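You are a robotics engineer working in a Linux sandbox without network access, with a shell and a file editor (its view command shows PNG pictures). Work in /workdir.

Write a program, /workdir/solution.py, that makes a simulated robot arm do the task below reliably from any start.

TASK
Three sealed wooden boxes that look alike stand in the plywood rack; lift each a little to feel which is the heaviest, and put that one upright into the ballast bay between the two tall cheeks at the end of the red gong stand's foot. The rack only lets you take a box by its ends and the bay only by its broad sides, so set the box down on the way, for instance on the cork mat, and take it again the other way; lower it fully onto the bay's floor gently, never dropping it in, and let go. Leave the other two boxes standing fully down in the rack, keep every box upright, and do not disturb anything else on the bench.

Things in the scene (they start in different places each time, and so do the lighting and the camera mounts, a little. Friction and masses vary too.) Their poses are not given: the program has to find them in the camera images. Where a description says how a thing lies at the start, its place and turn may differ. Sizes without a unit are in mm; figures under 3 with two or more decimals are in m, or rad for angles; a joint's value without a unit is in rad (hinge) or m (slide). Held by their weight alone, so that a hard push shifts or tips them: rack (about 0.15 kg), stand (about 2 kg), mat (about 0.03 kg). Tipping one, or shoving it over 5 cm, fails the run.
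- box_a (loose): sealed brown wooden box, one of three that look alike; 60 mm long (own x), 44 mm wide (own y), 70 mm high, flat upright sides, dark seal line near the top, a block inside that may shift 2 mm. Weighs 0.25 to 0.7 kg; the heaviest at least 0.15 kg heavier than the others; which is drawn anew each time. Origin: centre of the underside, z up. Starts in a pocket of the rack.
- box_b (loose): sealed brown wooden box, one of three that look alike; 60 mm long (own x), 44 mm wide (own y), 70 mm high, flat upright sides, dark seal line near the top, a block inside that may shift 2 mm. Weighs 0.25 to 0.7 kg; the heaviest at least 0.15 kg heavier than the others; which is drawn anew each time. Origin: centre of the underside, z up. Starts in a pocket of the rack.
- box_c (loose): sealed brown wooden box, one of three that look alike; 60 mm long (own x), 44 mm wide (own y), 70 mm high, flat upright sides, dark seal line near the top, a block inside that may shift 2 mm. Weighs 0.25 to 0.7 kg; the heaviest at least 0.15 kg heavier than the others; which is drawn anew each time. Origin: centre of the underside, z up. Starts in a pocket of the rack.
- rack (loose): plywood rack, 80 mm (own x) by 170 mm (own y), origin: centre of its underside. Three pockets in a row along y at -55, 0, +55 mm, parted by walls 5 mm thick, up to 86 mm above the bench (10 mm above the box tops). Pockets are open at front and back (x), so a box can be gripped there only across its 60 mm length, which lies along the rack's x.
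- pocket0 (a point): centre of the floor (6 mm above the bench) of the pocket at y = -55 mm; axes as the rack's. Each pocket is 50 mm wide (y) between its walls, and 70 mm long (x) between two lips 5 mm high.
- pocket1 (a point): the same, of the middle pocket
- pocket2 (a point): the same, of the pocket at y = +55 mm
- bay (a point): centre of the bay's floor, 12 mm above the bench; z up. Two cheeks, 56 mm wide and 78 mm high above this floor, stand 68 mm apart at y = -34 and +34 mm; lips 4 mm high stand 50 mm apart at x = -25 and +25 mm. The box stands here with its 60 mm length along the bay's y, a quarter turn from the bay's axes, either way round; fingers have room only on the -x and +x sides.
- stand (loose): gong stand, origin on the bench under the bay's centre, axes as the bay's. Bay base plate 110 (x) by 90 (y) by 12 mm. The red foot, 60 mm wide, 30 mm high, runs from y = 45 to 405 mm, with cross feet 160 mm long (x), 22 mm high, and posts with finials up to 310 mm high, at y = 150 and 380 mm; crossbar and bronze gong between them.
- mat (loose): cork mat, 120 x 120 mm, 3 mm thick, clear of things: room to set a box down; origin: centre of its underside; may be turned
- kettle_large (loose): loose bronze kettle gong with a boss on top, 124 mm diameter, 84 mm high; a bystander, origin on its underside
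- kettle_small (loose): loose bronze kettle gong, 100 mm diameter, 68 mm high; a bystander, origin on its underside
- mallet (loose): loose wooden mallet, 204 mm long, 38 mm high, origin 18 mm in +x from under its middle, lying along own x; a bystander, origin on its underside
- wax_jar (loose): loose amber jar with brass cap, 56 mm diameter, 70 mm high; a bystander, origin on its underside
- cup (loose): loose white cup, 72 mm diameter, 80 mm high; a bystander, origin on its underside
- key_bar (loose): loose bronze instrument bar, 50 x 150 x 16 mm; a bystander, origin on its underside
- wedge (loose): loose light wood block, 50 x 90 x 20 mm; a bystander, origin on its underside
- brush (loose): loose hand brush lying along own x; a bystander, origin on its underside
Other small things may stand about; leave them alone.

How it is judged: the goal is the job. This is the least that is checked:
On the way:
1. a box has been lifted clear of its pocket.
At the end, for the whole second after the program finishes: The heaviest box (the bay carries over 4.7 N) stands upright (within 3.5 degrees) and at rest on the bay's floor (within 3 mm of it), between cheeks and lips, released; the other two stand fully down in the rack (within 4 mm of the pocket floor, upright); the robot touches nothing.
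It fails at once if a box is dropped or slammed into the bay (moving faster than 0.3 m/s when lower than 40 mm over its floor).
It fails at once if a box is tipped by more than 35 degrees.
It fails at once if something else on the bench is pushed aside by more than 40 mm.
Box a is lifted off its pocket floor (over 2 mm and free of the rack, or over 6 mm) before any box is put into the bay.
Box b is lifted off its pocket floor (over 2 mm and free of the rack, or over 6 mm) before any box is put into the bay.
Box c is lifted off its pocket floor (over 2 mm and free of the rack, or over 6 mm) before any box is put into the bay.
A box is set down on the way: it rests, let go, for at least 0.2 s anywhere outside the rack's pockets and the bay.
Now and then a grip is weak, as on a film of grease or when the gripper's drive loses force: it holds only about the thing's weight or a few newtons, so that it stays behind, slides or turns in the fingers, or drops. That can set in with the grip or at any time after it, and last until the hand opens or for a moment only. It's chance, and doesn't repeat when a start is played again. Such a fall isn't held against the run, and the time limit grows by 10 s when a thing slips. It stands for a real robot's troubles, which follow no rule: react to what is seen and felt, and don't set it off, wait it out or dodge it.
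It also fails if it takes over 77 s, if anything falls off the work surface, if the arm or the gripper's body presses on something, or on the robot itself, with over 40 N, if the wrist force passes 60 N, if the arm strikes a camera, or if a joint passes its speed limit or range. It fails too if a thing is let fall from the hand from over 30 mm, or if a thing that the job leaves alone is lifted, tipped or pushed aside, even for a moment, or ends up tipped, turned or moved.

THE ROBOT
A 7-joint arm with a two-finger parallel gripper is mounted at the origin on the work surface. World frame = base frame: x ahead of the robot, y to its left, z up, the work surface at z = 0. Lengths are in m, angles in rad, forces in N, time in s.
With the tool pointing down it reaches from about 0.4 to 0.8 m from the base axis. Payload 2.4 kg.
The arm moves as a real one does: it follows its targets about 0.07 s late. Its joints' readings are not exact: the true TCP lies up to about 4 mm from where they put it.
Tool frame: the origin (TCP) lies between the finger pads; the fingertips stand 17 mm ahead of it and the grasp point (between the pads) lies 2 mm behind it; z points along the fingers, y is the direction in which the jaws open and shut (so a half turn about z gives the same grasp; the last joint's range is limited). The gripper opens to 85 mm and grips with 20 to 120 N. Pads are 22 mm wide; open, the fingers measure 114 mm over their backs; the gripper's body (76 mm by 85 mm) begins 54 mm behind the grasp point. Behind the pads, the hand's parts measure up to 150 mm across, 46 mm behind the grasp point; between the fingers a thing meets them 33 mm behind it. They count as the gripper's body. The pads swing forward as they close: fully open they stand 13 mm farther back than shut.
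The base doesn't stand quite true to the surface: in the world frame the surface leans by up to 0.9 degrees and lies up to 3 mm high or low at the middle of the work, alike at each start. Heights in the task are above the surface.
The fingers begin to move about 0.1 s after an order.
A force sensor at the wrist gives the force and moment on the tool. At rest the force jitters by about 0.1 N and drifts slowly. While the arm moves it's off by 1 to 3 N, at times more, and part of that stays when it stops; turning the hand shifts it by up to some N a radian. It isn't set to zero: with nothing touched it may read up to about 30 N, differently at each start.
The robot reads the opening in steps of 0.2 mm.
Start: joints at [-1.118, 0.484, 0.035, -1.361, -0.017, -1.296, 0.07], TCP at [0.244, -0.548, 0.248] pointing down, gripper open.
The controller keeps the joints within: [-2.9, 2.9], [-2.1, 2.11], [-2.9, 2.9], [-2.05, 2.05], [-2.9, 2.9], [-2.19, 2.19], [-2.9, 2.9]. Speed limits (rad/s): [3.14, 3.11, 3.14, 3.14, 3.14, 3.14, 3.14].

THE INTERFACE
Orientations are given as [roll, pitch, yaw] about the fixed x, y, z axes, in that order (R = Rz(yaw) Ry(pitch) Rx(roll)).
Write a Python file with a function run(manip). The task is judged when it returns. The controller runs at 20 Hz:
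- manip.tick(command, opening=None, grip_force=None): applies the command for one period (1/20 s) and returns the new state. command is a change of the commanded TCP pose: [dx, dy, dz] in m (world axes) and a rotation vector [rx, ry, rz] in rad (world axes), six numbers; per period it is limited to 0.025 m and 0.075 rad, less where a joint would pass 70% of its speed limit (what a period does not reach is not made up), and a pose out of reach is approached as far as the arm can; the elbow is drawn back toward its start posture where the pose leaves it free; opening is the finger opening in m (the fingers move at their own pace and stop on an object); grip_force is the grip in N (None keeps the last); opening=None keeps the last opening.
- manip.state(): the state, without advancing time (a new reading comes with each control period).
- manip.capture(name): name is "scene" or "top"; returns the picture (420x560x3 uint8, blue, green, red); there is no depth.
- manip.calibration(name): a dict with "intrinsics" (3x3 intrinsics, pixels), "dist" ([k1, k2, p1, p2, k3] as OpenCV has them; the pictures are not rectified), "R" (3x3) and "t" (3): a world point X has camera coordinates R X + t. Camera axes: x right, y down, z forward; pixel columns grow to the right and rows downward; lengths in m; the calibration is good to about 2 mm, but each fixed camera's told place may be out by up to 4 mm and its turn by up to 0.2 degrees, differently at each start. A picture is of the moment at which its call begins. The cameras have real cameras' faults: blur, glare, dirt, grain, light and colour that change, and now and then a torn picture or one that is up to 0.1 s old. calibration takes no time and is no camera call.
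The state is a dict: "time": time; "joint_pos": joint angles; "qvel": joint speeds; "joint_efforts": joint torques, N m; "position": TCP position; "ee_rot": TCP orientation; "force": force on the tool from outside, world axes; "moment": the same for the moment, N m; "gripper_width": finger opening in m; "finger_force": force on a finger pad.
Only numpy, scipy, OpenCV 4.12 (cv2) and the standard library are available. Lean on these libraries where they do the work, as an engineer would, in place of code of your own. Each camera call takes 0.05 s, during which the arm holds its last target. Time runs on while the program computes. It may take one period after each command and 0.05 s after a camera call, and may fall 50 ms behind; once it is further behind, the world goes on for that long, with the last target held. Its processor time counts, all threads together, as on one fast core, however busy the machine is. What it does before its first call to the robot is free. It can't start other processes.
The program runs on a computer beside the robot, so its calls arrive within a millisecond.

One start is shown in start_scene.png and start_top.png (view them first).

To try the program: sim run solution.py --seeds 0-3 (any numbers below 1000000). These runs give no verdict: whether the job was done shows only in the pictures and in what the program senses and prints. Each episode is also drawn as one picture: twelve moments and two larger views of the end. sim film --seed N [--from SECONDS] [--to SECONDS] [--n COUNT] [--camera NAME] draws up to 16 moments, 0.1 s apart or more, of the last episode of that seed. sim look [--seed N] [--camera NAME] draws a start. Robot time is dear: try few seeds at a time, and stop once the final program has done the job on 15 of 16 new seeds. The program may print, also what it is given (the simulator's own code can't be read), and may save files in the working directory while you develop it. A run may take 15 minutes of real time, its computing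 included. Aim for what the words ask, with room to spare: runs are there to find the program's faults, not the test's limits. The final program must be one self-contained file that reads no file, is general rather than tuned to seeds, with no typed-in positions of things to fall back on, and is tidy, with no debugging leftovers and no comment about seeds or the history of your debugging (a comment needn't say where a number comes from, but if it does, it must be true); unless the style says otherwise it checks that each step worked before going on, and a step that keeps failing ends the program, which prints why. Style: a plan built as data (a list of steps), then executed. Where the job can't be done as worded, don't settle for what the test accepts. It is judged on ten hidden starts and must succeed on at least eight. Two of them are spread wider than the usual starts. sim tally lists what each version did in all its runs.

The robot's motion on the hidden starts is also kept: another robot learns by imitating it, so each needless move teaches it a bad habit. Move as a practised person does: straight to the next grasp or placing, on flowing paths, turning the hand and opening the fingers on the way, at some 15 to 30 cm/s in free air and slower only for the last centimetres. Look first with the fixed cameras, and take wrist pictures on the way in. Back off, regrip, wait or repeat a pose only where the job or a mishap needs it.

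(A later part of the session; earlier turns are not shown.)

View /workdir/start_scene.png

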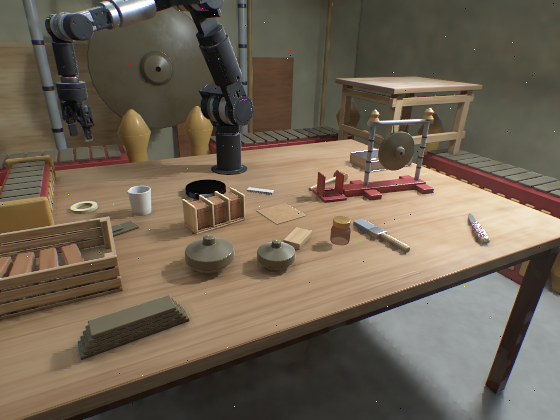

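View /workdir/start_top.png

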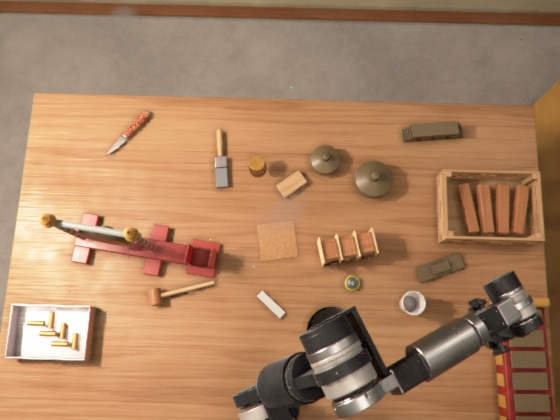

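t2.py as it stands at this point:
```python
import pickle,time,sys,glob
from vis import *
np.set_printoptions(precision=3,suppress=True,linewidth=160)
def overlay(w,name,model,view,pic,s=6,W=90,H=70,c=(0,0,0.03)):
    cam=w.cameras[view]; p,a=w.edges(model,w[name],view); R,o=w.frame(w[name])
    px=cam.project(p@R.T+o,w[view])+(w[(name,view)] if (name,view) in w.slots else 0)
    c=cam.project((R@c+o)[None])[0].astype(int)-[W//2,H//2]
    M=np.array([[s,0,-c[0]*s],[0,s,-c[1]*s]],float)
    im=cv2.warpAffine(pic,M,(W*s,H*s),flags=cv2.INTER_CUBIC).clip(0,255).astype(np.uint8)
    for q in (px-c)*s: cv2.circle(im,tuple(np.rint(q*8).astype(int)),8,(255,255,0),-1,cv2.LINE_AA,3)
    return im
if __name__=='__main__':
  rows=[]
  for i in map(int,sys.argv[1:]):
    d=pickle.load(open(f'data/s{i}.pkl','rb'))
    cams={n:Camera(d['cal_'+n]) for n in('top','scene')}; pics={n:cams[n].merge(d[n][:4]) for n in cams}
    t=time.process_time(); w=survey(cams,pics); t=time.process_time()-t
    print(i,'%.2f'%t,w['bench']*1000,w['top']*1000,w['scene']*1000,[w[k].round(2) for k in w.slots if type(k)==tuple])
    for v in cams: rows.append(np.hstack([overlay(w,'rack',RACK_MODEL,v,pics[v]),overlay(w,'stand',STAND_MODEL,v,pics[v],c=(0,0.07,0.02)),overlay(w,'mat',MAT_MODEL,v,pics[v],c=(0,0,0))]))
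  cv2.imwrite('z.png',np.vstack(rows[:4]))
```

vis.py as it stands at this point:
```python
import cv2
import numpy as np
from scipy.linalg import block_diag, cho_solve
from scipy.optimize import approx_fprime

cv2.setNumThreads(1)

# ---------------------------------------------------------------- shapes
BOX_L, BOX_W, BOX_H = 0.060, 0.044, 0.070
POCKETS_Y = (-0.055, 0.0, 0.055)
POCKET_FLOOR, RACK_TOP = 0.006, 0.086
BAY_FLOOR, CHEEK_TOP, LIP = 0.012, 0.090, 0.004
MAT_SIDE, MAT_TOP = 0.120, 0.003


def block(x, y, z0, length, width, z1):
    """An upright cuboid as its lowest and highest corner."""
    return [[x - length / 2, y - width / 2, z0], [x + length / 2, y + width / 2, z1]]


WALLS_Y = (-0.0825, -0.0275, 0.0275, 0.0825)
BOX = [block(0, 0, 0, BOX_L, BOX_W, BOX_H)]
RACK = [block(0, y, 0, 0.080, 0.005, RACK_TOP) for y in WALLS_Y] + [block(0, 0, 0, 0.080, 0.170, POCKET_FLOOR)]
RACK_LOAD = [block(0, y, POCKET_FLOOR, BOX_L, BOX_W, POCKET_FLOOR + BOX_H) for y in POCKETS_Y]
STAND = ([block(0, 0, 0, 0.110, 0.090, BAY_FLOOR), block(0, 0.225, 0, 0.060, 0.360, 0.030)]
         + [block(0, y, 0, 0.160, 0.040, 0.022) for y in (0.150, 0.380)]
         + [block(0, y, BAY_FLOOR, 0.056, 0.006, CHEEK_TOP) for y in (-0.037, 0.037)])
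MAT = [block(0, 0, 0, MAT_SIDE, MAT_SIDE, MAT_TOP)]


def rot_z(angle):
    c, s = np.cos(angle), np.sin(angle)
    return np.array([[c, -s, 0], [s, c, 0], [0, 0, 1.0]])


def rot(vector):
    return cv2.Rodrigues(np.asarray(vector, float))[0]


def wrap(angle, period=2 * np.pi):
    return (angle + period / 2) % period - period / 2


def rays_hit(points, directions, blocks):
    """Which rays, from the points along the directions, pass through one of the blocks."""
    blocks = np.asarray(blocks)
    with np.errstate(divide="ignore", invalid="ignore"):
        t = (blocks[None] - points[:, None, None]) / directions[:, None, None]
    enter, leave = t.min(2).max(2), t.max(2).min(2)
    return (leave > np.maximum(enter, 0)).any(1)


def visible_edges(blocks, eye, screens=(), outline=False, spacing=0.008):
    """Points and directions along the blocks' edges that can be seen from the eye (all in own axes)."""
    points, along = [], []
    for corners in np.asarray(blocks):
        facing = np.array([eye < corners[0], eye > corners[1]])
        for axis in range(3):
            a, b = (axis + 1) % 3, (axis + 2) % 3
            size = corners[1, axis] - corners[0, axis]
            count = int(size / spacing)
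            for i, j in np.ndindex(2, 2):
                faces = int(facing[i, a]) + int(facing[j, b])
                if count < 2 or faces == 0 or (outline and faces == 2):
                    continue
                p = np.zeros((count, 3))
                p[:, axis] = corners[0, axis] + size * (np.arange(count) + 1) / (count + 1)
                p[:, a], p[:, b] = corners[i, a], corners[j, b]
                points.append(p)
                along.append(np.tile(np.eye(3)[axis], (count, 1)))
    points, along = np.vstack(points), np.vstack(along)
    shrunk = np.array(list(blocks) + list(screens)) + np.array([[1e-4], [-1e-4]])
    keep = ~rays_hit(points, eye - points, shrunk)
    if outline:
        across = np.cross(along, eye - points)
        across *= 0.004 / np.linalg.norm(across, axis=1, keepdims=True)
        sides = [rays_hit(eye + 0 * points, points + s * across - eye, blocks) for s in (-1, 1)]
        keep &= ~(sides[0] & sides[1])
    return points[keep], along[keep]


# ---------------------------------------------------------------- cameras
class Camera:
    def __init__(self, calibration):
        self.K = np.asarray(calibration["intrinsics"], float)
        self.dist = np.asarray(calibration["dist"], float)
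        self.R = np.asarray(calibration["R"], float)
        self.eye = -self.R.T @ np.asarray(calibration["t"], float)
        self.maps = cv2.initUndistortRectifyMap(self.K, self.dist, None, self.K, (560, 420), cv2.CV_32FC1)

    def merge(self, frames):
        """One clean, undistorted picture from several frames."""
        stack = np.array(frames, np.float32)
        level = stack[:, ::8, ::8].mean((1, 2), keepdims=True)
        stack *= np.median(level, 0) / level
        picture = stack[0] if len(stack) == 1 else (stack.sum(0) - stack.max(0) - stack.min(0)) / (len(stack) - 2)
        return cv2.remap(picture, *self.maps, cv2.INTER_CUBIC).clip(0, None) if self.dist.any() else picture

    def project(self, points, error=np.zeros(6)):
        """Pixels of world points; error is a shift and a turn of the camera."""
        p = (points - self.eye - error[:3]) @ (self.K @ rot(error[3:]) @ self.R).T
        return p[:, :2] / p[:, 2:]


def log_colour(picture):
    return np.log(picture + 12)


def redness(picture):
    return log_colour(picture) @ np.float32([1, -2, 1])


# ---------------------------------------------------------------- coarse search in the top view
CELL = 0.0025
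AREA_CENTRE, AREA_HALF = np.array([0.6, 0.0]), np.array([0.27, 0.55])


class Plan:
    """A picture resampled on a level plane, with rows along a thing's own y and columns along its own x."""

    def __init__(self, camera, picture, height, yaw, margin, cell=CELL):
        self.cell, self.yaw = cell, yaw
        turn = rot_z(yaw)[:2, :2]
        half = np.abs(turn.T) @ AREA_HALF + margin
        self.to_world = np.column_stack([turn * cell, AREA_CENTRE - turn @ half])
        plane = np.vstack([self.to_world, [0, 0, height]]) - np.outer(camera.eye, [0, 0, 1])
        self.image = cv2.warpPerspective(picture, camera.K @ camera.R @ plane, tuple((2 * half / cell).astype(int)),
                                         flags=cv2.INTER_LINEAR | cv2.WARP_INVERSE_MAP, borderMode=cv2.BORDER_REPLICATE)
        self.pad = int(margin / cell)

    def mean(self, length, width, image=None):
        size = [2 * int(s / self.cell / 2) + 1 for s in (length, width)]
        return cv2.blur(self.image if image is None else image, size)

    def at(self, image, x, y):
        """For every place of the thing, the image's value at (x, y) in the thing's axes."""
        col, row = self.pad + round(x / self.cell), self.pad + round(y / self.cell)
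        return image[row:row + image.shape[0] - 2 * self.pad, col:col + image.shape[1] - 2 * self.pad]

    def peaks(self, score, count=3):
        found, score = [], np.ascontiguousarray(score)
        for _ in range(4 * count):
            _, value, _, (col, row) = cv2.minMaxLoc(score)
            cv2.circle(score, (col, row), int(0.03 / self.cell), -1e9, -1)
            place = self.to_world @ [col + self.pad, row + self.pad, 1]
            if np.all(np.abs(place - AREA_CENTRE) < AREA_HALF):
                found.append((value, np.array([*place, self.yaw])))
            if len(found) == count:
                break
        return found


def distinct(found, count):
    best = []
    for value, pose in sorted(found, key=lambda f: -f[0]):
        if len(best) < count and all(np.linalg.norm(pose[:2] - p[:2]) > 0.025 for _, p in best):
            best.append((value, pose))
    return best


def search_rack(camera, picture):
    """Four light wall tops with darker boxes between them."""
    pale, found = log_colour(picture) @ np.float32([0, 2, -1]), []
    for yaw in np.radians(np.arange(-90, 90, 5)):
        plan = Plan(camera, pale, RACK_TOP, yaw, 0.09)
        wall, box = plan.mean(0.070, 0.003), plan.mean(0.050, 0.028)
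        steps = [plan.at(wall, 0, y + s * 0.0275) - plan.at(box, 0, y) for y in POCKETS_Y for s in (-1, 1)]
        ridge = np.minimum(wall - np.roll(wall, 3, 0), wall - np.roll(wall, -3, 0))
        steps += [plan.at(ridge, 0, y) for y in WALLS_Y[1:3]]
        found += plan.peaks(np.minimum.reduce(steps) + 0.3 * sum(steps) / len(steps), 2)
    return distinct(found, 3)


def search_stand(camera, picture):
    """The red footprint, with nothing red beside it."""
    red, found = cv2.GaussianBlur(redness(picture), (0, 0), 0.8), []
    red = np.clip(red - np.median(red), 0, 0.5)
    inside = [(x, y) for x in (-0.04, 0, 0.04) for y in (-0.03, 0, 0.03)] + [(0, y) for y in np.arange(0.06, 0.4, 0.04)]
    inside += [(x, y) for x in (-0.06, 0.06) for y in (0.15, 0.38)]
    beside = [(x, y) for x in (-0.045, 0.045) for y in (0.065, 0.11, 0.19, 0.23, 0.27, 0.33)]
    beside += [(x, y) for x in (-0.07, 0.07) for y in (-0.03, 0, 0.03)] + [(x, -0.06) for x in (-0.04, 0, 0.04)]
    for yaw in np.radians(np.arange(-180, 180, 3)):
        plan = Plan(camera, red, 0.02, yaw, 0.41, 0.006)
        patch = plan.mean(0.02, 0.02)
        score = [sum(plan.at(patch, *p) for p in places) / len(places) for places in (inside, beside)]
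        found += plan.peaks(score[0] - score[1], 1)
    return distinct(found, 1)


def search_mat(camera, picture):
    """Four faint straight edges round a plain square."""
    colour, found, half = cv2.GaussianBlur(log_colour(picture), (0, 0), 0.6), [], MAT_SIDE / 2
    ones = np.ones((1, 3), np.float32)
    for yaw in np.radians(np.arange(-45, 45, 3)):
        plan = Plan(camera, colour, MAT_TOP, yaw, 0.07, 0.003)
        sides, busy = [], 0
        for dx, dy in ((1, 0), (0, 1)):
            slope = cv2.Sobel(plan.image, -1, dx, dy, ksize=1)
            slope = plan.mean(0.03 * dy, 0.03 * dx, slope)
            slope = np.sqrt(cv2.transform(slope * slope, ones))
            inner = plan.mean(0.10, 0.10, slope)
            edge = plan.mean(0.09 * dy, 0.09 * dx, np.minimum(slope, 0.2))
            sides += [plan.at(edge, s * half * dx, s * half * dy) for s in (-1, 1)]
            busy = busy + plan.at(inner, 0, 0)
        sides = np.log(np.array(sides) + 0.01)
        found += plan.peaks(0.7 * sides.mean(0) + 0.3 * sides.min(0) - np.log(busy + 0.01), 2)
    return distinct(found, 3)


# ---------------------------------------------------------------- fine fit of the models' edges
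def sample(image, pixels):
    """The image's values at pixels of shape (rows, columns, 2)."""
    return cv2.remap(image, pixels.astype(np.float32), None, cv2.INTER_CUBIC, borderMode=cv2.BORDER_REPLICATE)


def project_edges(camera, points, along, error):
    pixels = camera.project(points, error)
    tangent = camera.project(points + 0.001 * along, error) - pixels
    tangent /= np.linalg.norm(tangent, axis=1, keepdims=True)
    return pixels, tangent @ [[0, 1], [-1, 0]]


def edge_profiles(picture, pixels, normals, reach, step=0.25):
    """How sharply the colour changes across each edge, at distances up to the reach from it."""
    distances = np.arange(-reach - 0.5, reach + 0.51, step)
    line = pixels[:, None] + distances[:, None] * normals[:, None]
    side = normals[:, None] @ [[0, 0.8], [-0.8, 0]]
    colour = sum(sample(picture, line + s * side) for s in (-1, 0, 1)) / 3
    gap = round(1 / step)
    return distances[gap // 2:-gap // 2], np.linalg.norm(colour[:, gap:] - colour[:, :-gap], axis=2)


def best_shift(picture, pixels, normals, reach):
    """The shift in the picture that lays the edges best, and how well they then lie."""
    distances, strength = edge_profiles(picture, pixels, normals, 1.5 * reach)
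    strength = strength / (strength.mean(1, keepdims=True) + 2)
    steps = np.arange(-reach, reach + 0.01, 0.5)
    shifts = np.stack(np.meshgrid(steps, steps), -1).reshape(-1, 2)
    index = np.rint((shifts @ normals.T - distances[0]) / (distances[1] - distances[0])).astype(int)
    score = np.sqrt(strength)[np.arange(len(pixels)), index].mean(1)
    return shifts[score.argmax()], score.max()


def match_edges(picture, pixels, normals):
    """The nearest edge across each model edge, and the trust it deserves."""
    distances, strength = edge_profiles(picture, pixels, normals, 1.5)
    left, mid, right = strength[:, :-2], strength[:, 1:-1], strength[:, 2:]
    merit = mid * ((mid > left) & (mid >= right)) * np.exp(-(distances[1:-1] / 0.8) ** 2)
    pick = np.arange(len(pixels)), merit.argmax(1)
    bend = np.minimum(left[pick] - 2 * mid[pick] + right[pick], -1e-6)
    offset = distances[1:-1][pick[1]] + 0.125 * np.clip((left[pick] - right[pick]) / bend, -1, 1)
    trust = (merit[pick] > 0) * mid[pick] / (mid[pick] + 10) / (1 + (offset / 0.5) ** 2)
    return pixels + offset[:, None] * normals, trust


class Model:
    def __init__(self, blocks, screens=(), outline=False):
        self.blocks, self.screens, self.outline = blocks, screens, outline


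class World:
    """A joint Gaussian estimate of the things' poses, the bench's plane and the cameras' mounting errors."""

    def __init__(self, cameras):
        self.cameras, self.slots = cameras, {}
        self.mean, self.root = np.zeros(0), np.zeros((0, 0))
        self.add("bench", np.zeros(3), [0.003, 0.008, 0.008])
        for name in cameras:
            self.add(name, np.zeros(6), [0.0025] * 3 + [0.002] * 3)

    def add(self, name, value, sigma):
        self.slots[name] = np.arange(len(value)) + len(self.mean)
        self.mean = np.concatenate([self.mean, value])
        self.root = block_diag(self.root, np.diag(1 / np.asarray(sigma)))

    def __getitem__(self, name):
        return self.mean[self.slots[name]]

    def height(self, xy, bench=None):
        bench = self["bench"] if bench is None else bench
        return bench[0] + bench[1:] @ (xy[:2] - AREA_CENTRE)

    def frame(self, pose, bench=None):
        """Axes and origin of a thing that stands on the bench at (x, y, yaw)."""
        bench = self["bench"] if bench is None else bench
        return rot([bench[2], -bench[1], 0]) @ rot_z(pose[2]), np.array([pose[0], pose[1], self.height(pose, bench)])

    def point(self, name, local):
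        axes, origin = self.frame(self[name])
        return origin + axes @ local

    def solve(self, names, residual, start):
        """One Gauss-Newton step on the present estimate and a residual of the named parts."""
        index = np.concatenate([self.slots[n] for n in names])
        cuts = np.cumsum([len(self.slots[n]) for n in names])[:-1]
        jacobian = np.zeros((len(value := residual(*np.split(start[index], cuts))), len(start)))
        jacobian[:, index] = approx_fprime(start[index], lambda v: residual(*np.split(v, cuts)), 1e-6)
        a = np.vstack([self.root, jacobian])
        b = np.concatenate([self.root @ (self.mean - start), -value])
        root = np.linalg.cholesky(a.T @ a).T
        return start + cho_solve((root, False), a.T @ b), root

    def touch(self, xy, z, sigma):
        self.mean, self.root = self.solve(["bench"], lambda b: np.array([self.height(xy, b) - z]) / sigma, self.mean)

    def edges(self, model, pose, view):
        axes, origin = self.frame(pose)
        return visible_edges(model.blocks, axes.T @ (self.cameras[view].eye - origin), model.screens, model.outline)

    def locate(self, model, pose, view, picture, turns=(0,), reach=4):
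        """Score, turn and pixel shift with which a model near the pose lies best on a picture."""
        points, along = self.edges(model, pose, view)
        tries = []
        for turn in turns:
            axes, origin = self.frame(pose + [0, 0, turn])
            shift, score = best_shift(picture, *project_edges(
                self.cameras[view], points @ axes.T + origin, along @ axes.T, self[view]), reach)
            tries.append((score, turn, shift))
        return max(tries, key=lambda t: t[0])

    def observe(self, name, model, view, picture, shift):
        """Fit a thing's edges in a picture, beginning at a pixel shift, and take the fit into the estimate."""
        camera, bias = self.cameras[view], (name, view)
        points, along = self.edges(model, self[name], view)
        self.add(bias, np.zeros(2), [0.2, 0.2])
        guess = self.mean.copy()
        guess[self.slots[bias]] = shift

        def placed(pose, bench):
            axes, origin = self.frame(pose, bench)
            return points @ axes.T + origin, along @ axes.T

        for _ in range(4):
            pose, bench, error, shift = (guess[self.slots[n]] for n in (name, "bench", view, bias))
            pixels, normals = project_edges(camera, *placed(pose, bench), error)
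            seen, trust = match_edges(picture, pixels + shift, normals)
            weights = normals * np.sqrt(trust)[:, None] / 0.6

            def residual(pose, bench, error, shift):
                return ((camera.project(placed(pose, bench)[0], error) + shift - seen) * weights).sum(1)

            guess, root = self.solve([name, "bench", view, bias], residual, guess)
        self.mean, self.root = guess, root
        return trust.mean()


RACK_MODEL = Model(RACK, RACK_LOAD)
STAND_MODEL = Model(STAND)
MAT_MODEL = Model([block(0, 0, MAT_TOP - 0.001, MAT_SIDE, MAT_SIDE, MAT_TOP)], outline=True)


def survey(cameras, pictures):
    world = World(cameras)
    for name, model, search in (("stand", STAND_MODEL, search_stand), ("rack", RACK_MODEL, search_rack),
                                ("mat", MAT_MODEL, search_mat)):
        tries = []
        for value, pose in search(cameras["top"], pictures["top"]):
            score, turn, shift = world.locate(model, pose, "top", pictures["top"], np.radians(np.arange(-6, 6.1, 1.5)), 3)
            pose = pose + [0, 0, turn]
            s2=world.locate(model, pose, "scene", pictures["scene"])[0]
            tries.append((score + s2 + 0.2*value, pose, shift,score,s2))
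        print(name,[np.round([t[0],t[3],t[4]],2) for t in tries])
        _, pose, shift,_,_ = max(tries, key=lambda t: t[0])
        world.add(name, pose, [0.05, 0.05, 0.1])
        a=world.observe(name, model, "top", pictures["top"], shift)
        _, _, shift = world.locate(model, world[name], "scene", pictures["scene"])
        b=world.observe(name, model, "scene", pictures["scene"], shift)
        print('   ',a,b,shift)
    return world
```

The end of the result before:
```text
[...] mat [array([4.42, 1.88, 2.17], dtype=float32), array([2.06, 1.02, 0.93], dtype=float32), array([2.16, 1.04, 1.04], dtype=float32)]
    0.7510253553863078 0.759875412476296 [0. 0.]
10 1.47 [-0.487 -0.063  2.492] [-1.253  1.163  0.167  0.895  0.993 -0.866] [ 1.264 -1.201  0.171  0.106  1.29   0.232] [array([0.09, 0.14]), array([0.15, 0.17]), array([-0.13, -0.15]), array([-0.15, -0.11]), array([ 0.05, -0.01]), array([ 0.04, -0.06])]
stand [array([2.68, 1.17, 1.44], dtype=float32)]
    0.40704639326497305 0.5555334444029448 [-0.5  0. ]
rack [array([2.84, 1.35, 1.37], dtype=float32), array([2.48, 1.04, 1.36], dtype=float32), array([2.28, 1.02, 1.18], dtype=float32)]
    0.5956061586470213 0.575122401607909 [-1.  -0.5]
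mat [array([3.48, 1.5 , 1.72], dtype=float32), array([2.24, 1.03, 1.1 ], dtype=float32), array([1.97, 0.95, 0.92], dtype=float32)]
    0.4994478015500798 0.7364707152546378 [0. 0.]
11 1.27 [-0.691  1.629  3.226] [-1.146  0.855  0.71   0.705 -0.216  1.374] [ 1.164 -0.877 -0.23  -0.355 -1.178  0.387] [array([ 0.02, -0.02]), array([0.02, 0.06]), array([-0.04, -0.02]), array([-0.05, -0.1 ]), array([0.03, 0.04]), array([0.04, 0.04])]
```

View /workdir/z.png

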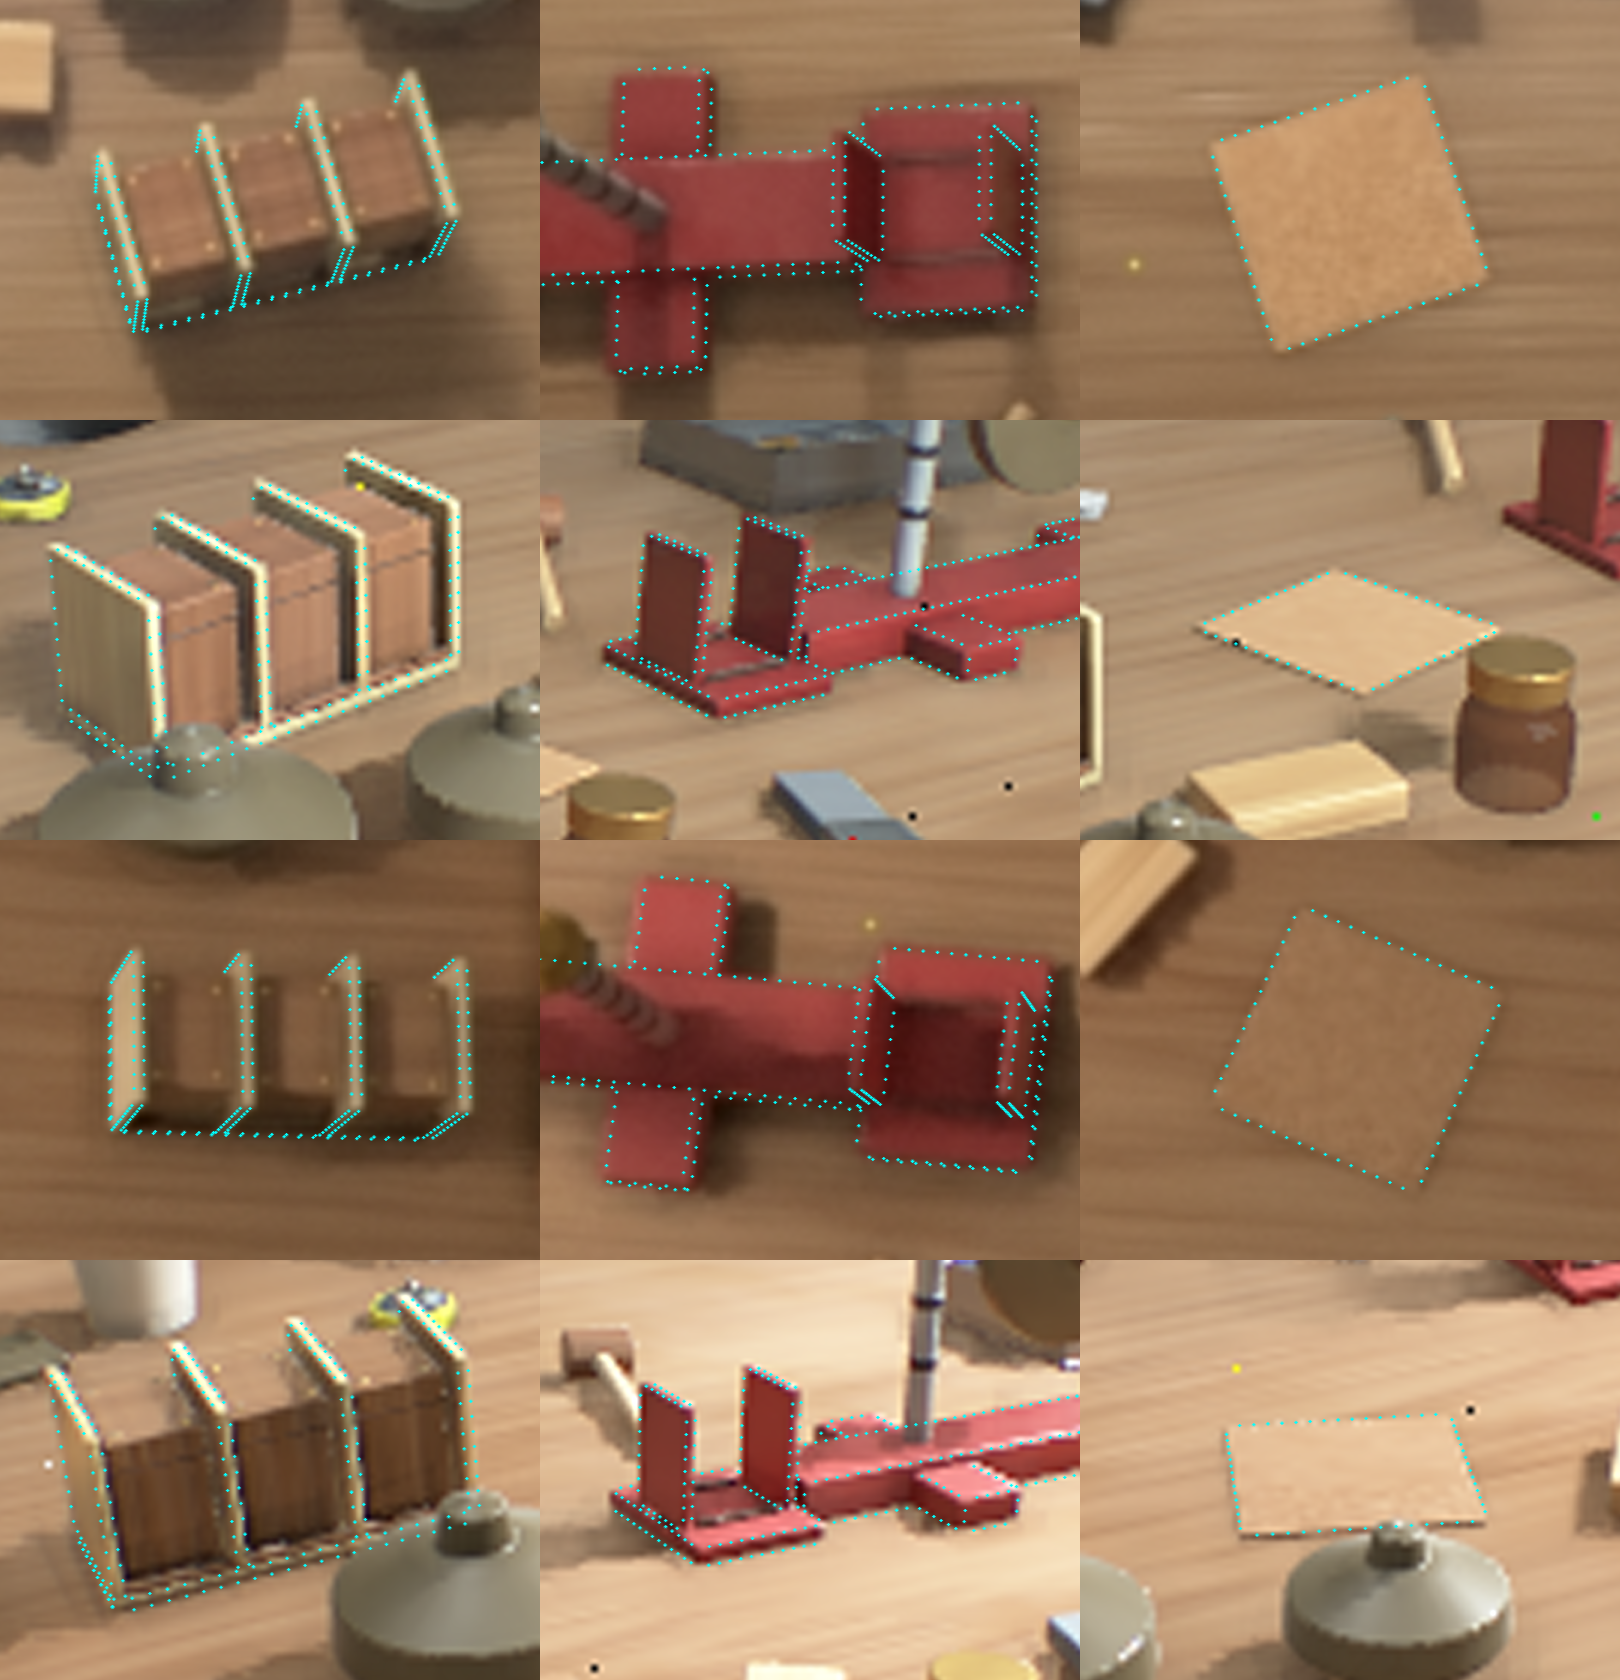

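```bash
cd /workdir; cat > t3.py <<'E'
from t2 import *
import io,contextlib
name=sys.argv[1]; model={'rack':RACK_MODEL,'stand':STAND_MODEL,'mat':MAT_MODEL}[name]
ims=[]
for i in range(int(sys.argv[2]),int(sys.argv[3])):
    d=pickle.load(open(f'data/s{i}.pkl','rb'))
    cams={n:Camera(d['cal_'+n]) for n in('top','scene')}; pics={n:cams[n].merge(d[n][:4]) for n in cams}
    w=survey(cams,pics)
    print(i,w[name],w['bench']*1000,[w[k].round(2) for k in w.slots if type(k)==tuple])
    ims.append(np.hstack([overlay(w,name,model,v,pics[v],s=5,W=84,H=58,c=(0,0.03*(name=='stand'),0.04)) for v in cams]))
cv2.imwrite('z.png',np.vstack([np.hstack(ims[i:i+2]) for i in range(0,len(ims),2)]))
E
python3 t3.py rack 0 12 >/dev/null
```

View /workdir/z.png

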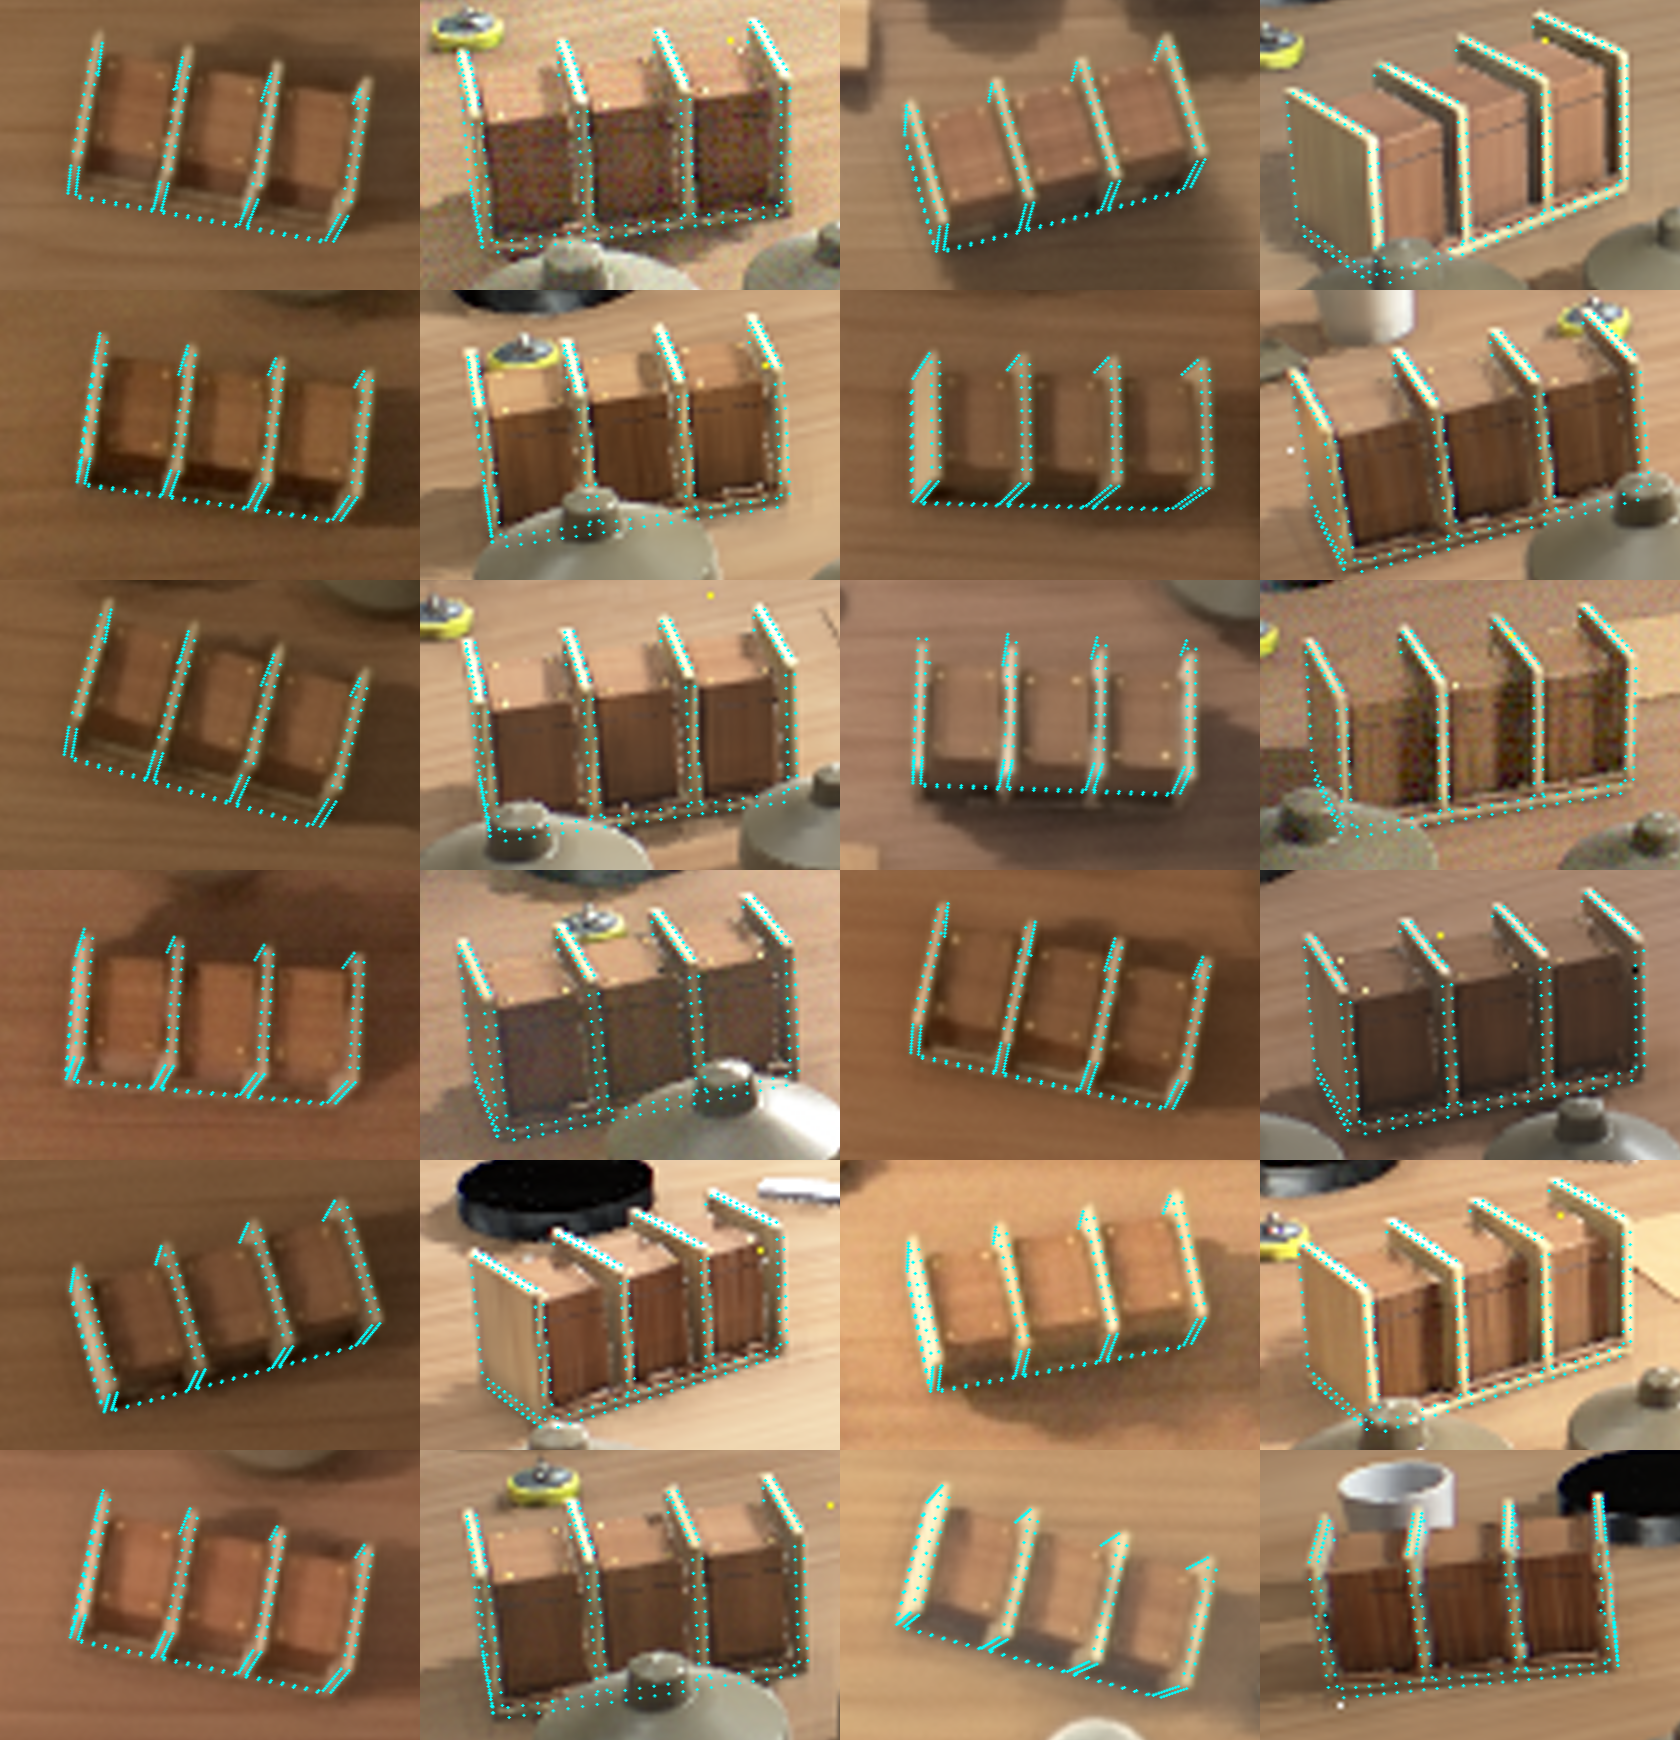

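```bash
cd /workdir; python3 - <<'E'
s=open('vis.py').read()
a=s.index('def best_shift'); b=s.index('def match_edges')
s=s[:a]+'''def edge_scores(picture, pixels, normals, shifts):
    """How well the edges lie on the picture after each of the pixel shifts."""
    across = shifts @ normals.T
    distances, strength = edge_profiles(picture, pixels, normals, np.ceil(max(np.abs(across).max(), 4)), 0.5)
    strength = np.sqrt(strength / (strength.mean(1, keepdims=True) + 2))
    return strength[np.arange(len(pixels)), np.rint((across - distances[0]) / 0.5).astype(int)].mean(1)


def grid(reach_x, reach_y, step):
    x, y = (step * np.arange(-round(r / step), round(r / step) + 1) for r in (reach_x, reach_y))
    return np.stack(np.meshgrid(x, y), -1).reshape(-1, 2)


'''+s[b:]
a=s.index('    def locate'); b=s.index('        def placed')
s=s[:a]+'''    def outline(self, edges, pose, view):
        axes, origin = self.frame(pose)
        return project_edges(self.cameras[view], edges[0] @ axes.T + origin, edges[1] @ axes.T, self[view])

    def locate(self, model, pose, pictures, moves, turns):
        """The score and the pose, among the moves (own axes) and turns, at which a model lies best on the pictures."""
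        moves = moves @ rot_z(pose[2])[:2, :2].T
        score = np.zeros((len(turns), len(moves)))
        centre = np.array([*pose[:2], 0.03])
        for view, picture in pictures.items():
            edges, camera = self.edges(model, pose, view), self.cameras[view]
            shifts = camera.project(centre + np.pad(moves, ((0, 0), (0, 1)))) - camera.project(centre[None])
            for i, turn in enumerate(turns):
                score[i] += edge_scores(picture, *self.outline(edges, pose + [0, 0, turn], view), shifts) / len(pictures)
        i, j = np.unravel_index(score.argmax(), score.shape)
        return score[i, j], pose + [*moves[j], turns[i]]

    def observe(self, name, model, view, picture, reach):
        """Fit a thing's edges in a picture, within reach pixels of where they are expected, and take the fit in."""
        camera, bias = self.cameras[view], (name, view)
        points, along = edges = self.edges(model, self[name], view)
        shifts = grid(reach, reach, 0.5)
        score = edge_scores(picture, *self.outline(edges, self[name], view), shifts)
        self.add(bias, np.zeros(2), [0.2, 0.2])
        guess = self.mean.copy()
        guess[self.slots[bias]] = shifts[score.argmax()]

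'''+s[b:]
s=s.replace('return trust.mean()','return score.max()')
a=s.index('RACK_MODEL =')
s=s[:a]+'''RACK_MODEL = Model(RACK + RACK_LOAD)
STAND_MODEL = Model(STAND)
MAT_MODEL = Model([block(0, 0, MAT_TOP - 0.001, MAT_SIDE, MAT_SIDE, MAT_TOP)], outline=True)


def survey(cameras, pictures):
    world = World(cameras)
    top = {"top": pictures["top"]}
    for name, model, search, views, moves, turns, reach in (
            ("stand", STAND_MODEL, search_stand, top, grid(0.012, 0.012, 0.0015), np.arange(-4, 4.1, 1), 5),
            ("mat", MAT_MODEL, search_mat, pictures, grid(0.006, 0.006, 0.0015), np.arange(-3, 3.1, 1.5), 1.5),
            ("rack", RACK_MODEL, search_rack, pictures, grid(0.021, 0.006, 0.0015), np.arange(-6, 6.1, 2), 1)):
        tries = [world.locate(model, pose, views, moves, np.radians(turns))
                 for _, pose in search(cameras["top"], pictures["top"])]
        score, pose = max(tries, key=lambda t: t[0])
        world.add(name, pose, [0.05, 0.05, 0.1])
        a=world.observe(name, model, "top", pictures["top"], 1)
        b=world.observe(name, model, "scene", pictures["scene"], reach)
        print(name,np.round([t[0] for t in tries],2),'%.2f %.2f'%(a,b),end=' ')
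    return world
'''
s=s.replace('''            count = int(size / spacing)
''','''            sight = eye - corners.mean(0)
            count = int(size * np.sqrt(1 - sight[axis] ** 2 / (sight @ sight)) / spacing)
''').replace('spacing=0.008','spacing=0.006')
s=s.replace('''        steps += [plan.at(ridge, 0, y) for y in WALLS_Y[1:3]]
''','''        steps += [plan.at(ridge, 0, y) for y in WALLS_Y[1:3]]
''').replace('''    return distinct(found, 3)


def search_stand''','''    return distinct(found, 4)


def search_stand''')
open('vis.py','w').write(s)
E
cat > t4.py <<'E'
from t2 import *
W=[]
for i in range(12):
    d=pickle.load(open(f'data/s{i}.pkl','rb'))
    cams={n:Camera(d['cal_'+n]) for n in('top','scene')}; pics={n:cams[n].merge(d[n][:4]) for n in cams}
    W.append((survey(cams,pics),pics)); print()
def sc(cw=.04,ct=.006):
    S=([block(0, 0, 0, 0.110, 0.090, BAY_FLOOR), block(0, 0.225, 0, 0.060, 0.360, 0.030)]
         + [block(0, y, 0, 0.160, cw, 0.022) for y in (0.150, 0.380)]
         + [block(0, y, BAY_FLOOR, 0.056, ct, CHEEK_TOP) for y in (-0.034-ct/2, 0.034+ct/2)])
    return [np.mean([match_edges(p[v],*w.outline(w.edges(Model(S),w['stand'],v),w['stand'],v))[1].mean() for w,p in W]) for v in('top','scene')]
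for cw in (.04,.042,.044,.046,.048,.05): print(cw,sc(cw=cw))
for ct in (.004,.005,.006,.007,.008,.009,.01): print(ct,sc(ct=ct))
E
python3 t4.py
```

```text
stand [1.22] 1.14 1.38 mat [1.48 0.91 0.95] 1.62 1.57 rack [1.27 1.21 0.98 1.03] 1.26 1.19 
stand [1.19] 1.13 1.49 mat [1.77 0.87 1.06] 1.70 1.86 rack [1.34 1.31 0.89 0.98] 1.08 1.34 
stand [1.2] 1.14 1.48 mat [1.53 0.92 0.86] 1.75 1.85 rack [1.29 1.22 1.03 0.94] 1.29 1.17 
stand [1.23] 1.17 1.48 mat [1.53 0.99 0.91] 1.57 1.50 rack [1.14 1.33 0.84 1.1 ] 1.29 1.23 
stand [1.25] 1.18 1.42 mat [1.33 0.92 0.91] 1.19 1.56 rack [1.22 1.19 0.94 0.96] 1.23 1.15 
stand [1.17] 1.12 1.40 mat [1.54 0.9  1.  ] 1.79 1.49 rack [1.26 1.26 0.98 1.02] 1.23 1.24 
stand [1.16] 1.09 1.48 mat [1.48 0.82 0.92] 1.62 1.59 rack [1.24 1.2  0.88 0.95] 1.22 1.23 
stand [1.29] 1.20 1.40 mat [1.46 0.97 0.95] 1.63 1.48 rack [1.32 1.18 0.96 0.93] 1.23 1.26 
stand [1.24] 1.15 1.52 mat [1.58 0.89 0.9 ] 1.77 1.72 rack [1.38 1.21 1.13 0.91] 1.24 1.27 
stand [1.14] 1.12 1.49 mat [1.64 0.98 0.82] 1.71 1.72 rack [1.39 1.07 1.08 0.89] 1.20 1.29 
stand [1.23] 1.17 1.50 mat [1.77 0.89 0.98] 1.80 1.82 rack [1.3  1.05 1.12 1.06] 1.25 1.18 
stand [1.21] 1.17 1.44 mat [1.58 0.92 0.86] 1.45 1.71 rack [1.3  1.19 1.11 0.91] 1.28 1.25 
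0.04 [np.float64(0.41338342820813234), np.float64(0.5657274309785641)]
0.042 [np.float64(0.4145696198038158), np.float64(0.5744264603090575)]
0.044 [np.float64(0.41939309784195933), np.float64(0.580541719859046)]
0.046 [np.float64(0.4294173828288305), np.float64(0.5809911628050053)]
0.048 [np.float64(0.43911263582395327), np.float64(0.5778614165817686)]
0.05 [np.float64(0.4376546031734471), np.float64(0.5710736072272095)]
0.004 [np.float64(0.39253995096069655), np.float64(0.5674105061141407)]
0.005 [np.float64(0.4032456694123156), np.float64(0.5698617531956324)]
0.006 [np.float64(0.41338342820813234), np.float64(0.5657274309785641)]
0.007 [np.float64(0.4101451567930954), np.float64(0.5535485069502104)]
0.008 [np.float64(0.3974231905235066), np.float64(0.5402361153551621)]
0.009 [np.float64(0.3882393458671895), np.float64(0.5310765172876967)]
0.01 [np.float64(0.38518796854279014), np.float64(0.5267948905756819)]
```

```bash
cd /workdir; sed -i 's/0.160, 0.040, 0.022/0.160, 0.046, 0.022/' vis.py; cat > mot.py <<'E'


# ---------------------------------------------------------------- motion
DT = 0.05
FAST, NEAR, CREEP = 0.28, 0.12, 0.025
TURN_RATE, ACCELERATION = 1.3, 0.7


def flowing_path(start, legs, end_speed=0.0):
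    """Poses (x, y, z, yaw), one per period, along legs (goal, speed, radius of the bend at the goal)."""
    scale = np.array([1, 1, 1, 0.1])
    corners = [start * scale] + [np.asarray(leg[0]) * scale for leg in legs]
    points, limits, u = [corners[0][None]], [[legs[0][1]]], np.linspace(0, 1, 41)[1:, None]
    for i, (_, speed, radius) in enumerate(legs):
        a, b, c = corners[i], corners[i + 1], corners[min(i + 2, len(legs))]
        here = points[-1][-1]
        before, after = np.linalg.norm(b - here), np.linalg.norm(c - b)
        enter = b + (here - b) * min(radius / max(before, 1e-9), 1) * (after > 0)
        points.append(here + (enter - here) * u)
        limits.append(np.full(len(u), speed))
        if radius > 0 and after > 0:
            leave = b + (c - b) * min(radius / after, 0.5 if legs[i + 1][2] else 1)
            points.append((1 - u) ** 2 * enter + 2 * u * (1 - u) * b + u ** 2 * leave)
            limits.append(speed + (legs[i + 1][1] - speed) * u[:, 0])
    points, limits = np.vstack(points), np.concatenate(limits)
    keep = np.r_[True, np.linalg.norm(np.diff(points, axis=0), axis=1) > 1e-8]
    points, limits = points[keep], limits[keep]
    if len(points) < 3:
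        return np.array([legs[-1][0]])
    steps = np.diff(points, axis=0)
    length = np.linalg.norm(steps, axis=1)
    heading = steps / length[:, None]
    bend = np.linalg.norm(np.diff(heading, axis=0), axis=1) / (length[1:] + length[:-1]) * 2
    speed = np.r_[0, np.minimum(limits[1:], TURN_RATE * scale[3] / (np.abs(heading[:, 3]) + 1e-9))]
    speed[1:-1] = np.minimum(speed[1:-1], np.sqrt(1.5 * ACCELERATION / (bend + 1e-9)))
    speed[-1] = min(speed[-1], end_speed)
    for i in range(len(length)):
        speed[i + 1] = min(speed[i + 1], np.sqrt(speed[i] ** 2 + 2 * ACCELERATION * length[i]))
    for i in reversed(range(len(length))):
        speed[i] = min(speed[i], np.sqrt(speed[i + 1] ** 2 + 2 * ACCELERATION * length[i]))
    times = np.r_[0, np.cumsum(2 * length / (speed[1:] + speed[:-1]))]
    ticks = np.linspace(0, times[-1], int(np.ceil(times[-1] / DT)) + 1)[1:]
    return np.column_stack([np.interp(ticks, times, column) for column in (points / scale).T])
E
cat > exp1_tail.py <<'E'

import pickle,os
def run(manip):
    cams={n:Camera(manip.calibration(n)) for n in('top','scene')}
    fr={n:[] for n in cams}
    for _ in range(4):
        for n in cams: fr[n].append(manip.capture(n))
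    pics={n:cams[n].merge(fr[n]) for n in cams}
    w=survey(cams,pics)
    s=manip.state(); print('t',s['time'])
    cur=np.r_[s['position'],s['ee_rot'][2]]
    log=[]; shots=[]
    def tick(p,tag,op=None,gf=None):
        nonlocal cur
        d=p-cur; cur=np.array(p)
        s=manip.tick([d[0],d[1],d[2],0,0,d[3]],op,gf); log.append(dict(s,cmd=cur,tag=tag)); return s
    def go(legs,tag):
        for p in flowing_path(cur,legs): tick(p,tag)
    def hold(n,tag,op=None,gf=None):
        for _ in range(n): tick(cur,tag,op,gf)
    def shot(tag): shots.append((tag,manip.state(),{n:[manip.capture(n) for _ in range(3)] for n in cams}))
    up=lambda p,h:p+[0,0,h,0]
    yaw=w['rack'][2]-np.pi/2
    for i,y in enumerate(POCKETS_Y):
        g=np.r_[w.point('rack',[0,y,0.060]),yaw]
        if i==0: go([(up(g,0.12),FAST,0.07),(g,NEAR,0)],'go')
        else: go([(up(cur,0.055),0.2,0.02),(up(g,0.055),0.2,0.02),(g,NEAR,0)],'hop')
        hold(6,'rest'); hold(16,'close',0.04,60)
        go([(up(g,0.012),0.05,0)],'lift'); hold(14,'weigh')
        if i==2: break
        go([(up(g,-0.001),0.02,0)],'lower'); hold(4,'down'); hold(12,'open',0.085)
    m=np.r_[w.point('mat',[0,0,0.057]),-np.pi/4]
    go([(up(g,0.12),0.2,0.03),(up(m,0.12),FAST,0.06),(up(m,0.01),NEAR,0)],'carry'); hold(8,'hover')
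    f0=log[-1]['force'][2]
    for _ in range(30):
        if tick(up(cur,-0.001),'creep')['force'][2]-f0>3: break
    hold(6,'down'); shot('set'); hold(12,'open',0.085); shot('open')
    go([(cur+[0,0,0,np.pi/2],0.2,0)],'turn'); hold(4,'rest'); shot('turned'); hold(16,'close',0.02,60); shot('regrip')
    b=np.r_[w.point('stand',[0,0,0.066]),w['stand'][2]+np.pi/2]
    go([(up(cur,0.11),0.2,0.04),(up(b,0.11),FAST,0.02),(up(b,0.088),NEAR,0)],'carry'); hold(8,'hover'); shot('bay')
    f0=log[-1]['force'][2]
    for _ in range(100):
        if tick(up(cur,-0.001),'creep')['force'][2]-f0>4: break
    hold(6,'down'); shot('in'); print(cur-b)
    if cur[2]-b[2]<0.008:
        hold(12,'open',0.07); go([(up(cur,0.08),0.2,0)],'leave')
    pickle.dump((log,shots,fr,{n:manip.calibration(n) for n in cams}),open('exp1.pkl','wb'))
E
cat vis.py mot.py exp1_tail.py > exp1.py; sim run exp1.py --seeds 0; ls pics
```

```text
seed 0: ran (36.51 s, 1.51 s of it while the program computed)
  peaks (forces smoothed over 0.04 s; joint_speed as a share of its limit): {'wrist_N': 12.77, 'joint_speed': 0.36}
  printed:
    stand [1.26] 1.17 1.40 mat [1.44 0.89 0.94] 1.62 1.61 rack [1.27 1.2  0.98 1.05] 1.26 1.18 t 1.75
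    [ 0.     0.    -0.012  0.   ]
seed 0 drawn, picture: /workdir/pics/film_13_0.png
1 run
film_13_0.png
```

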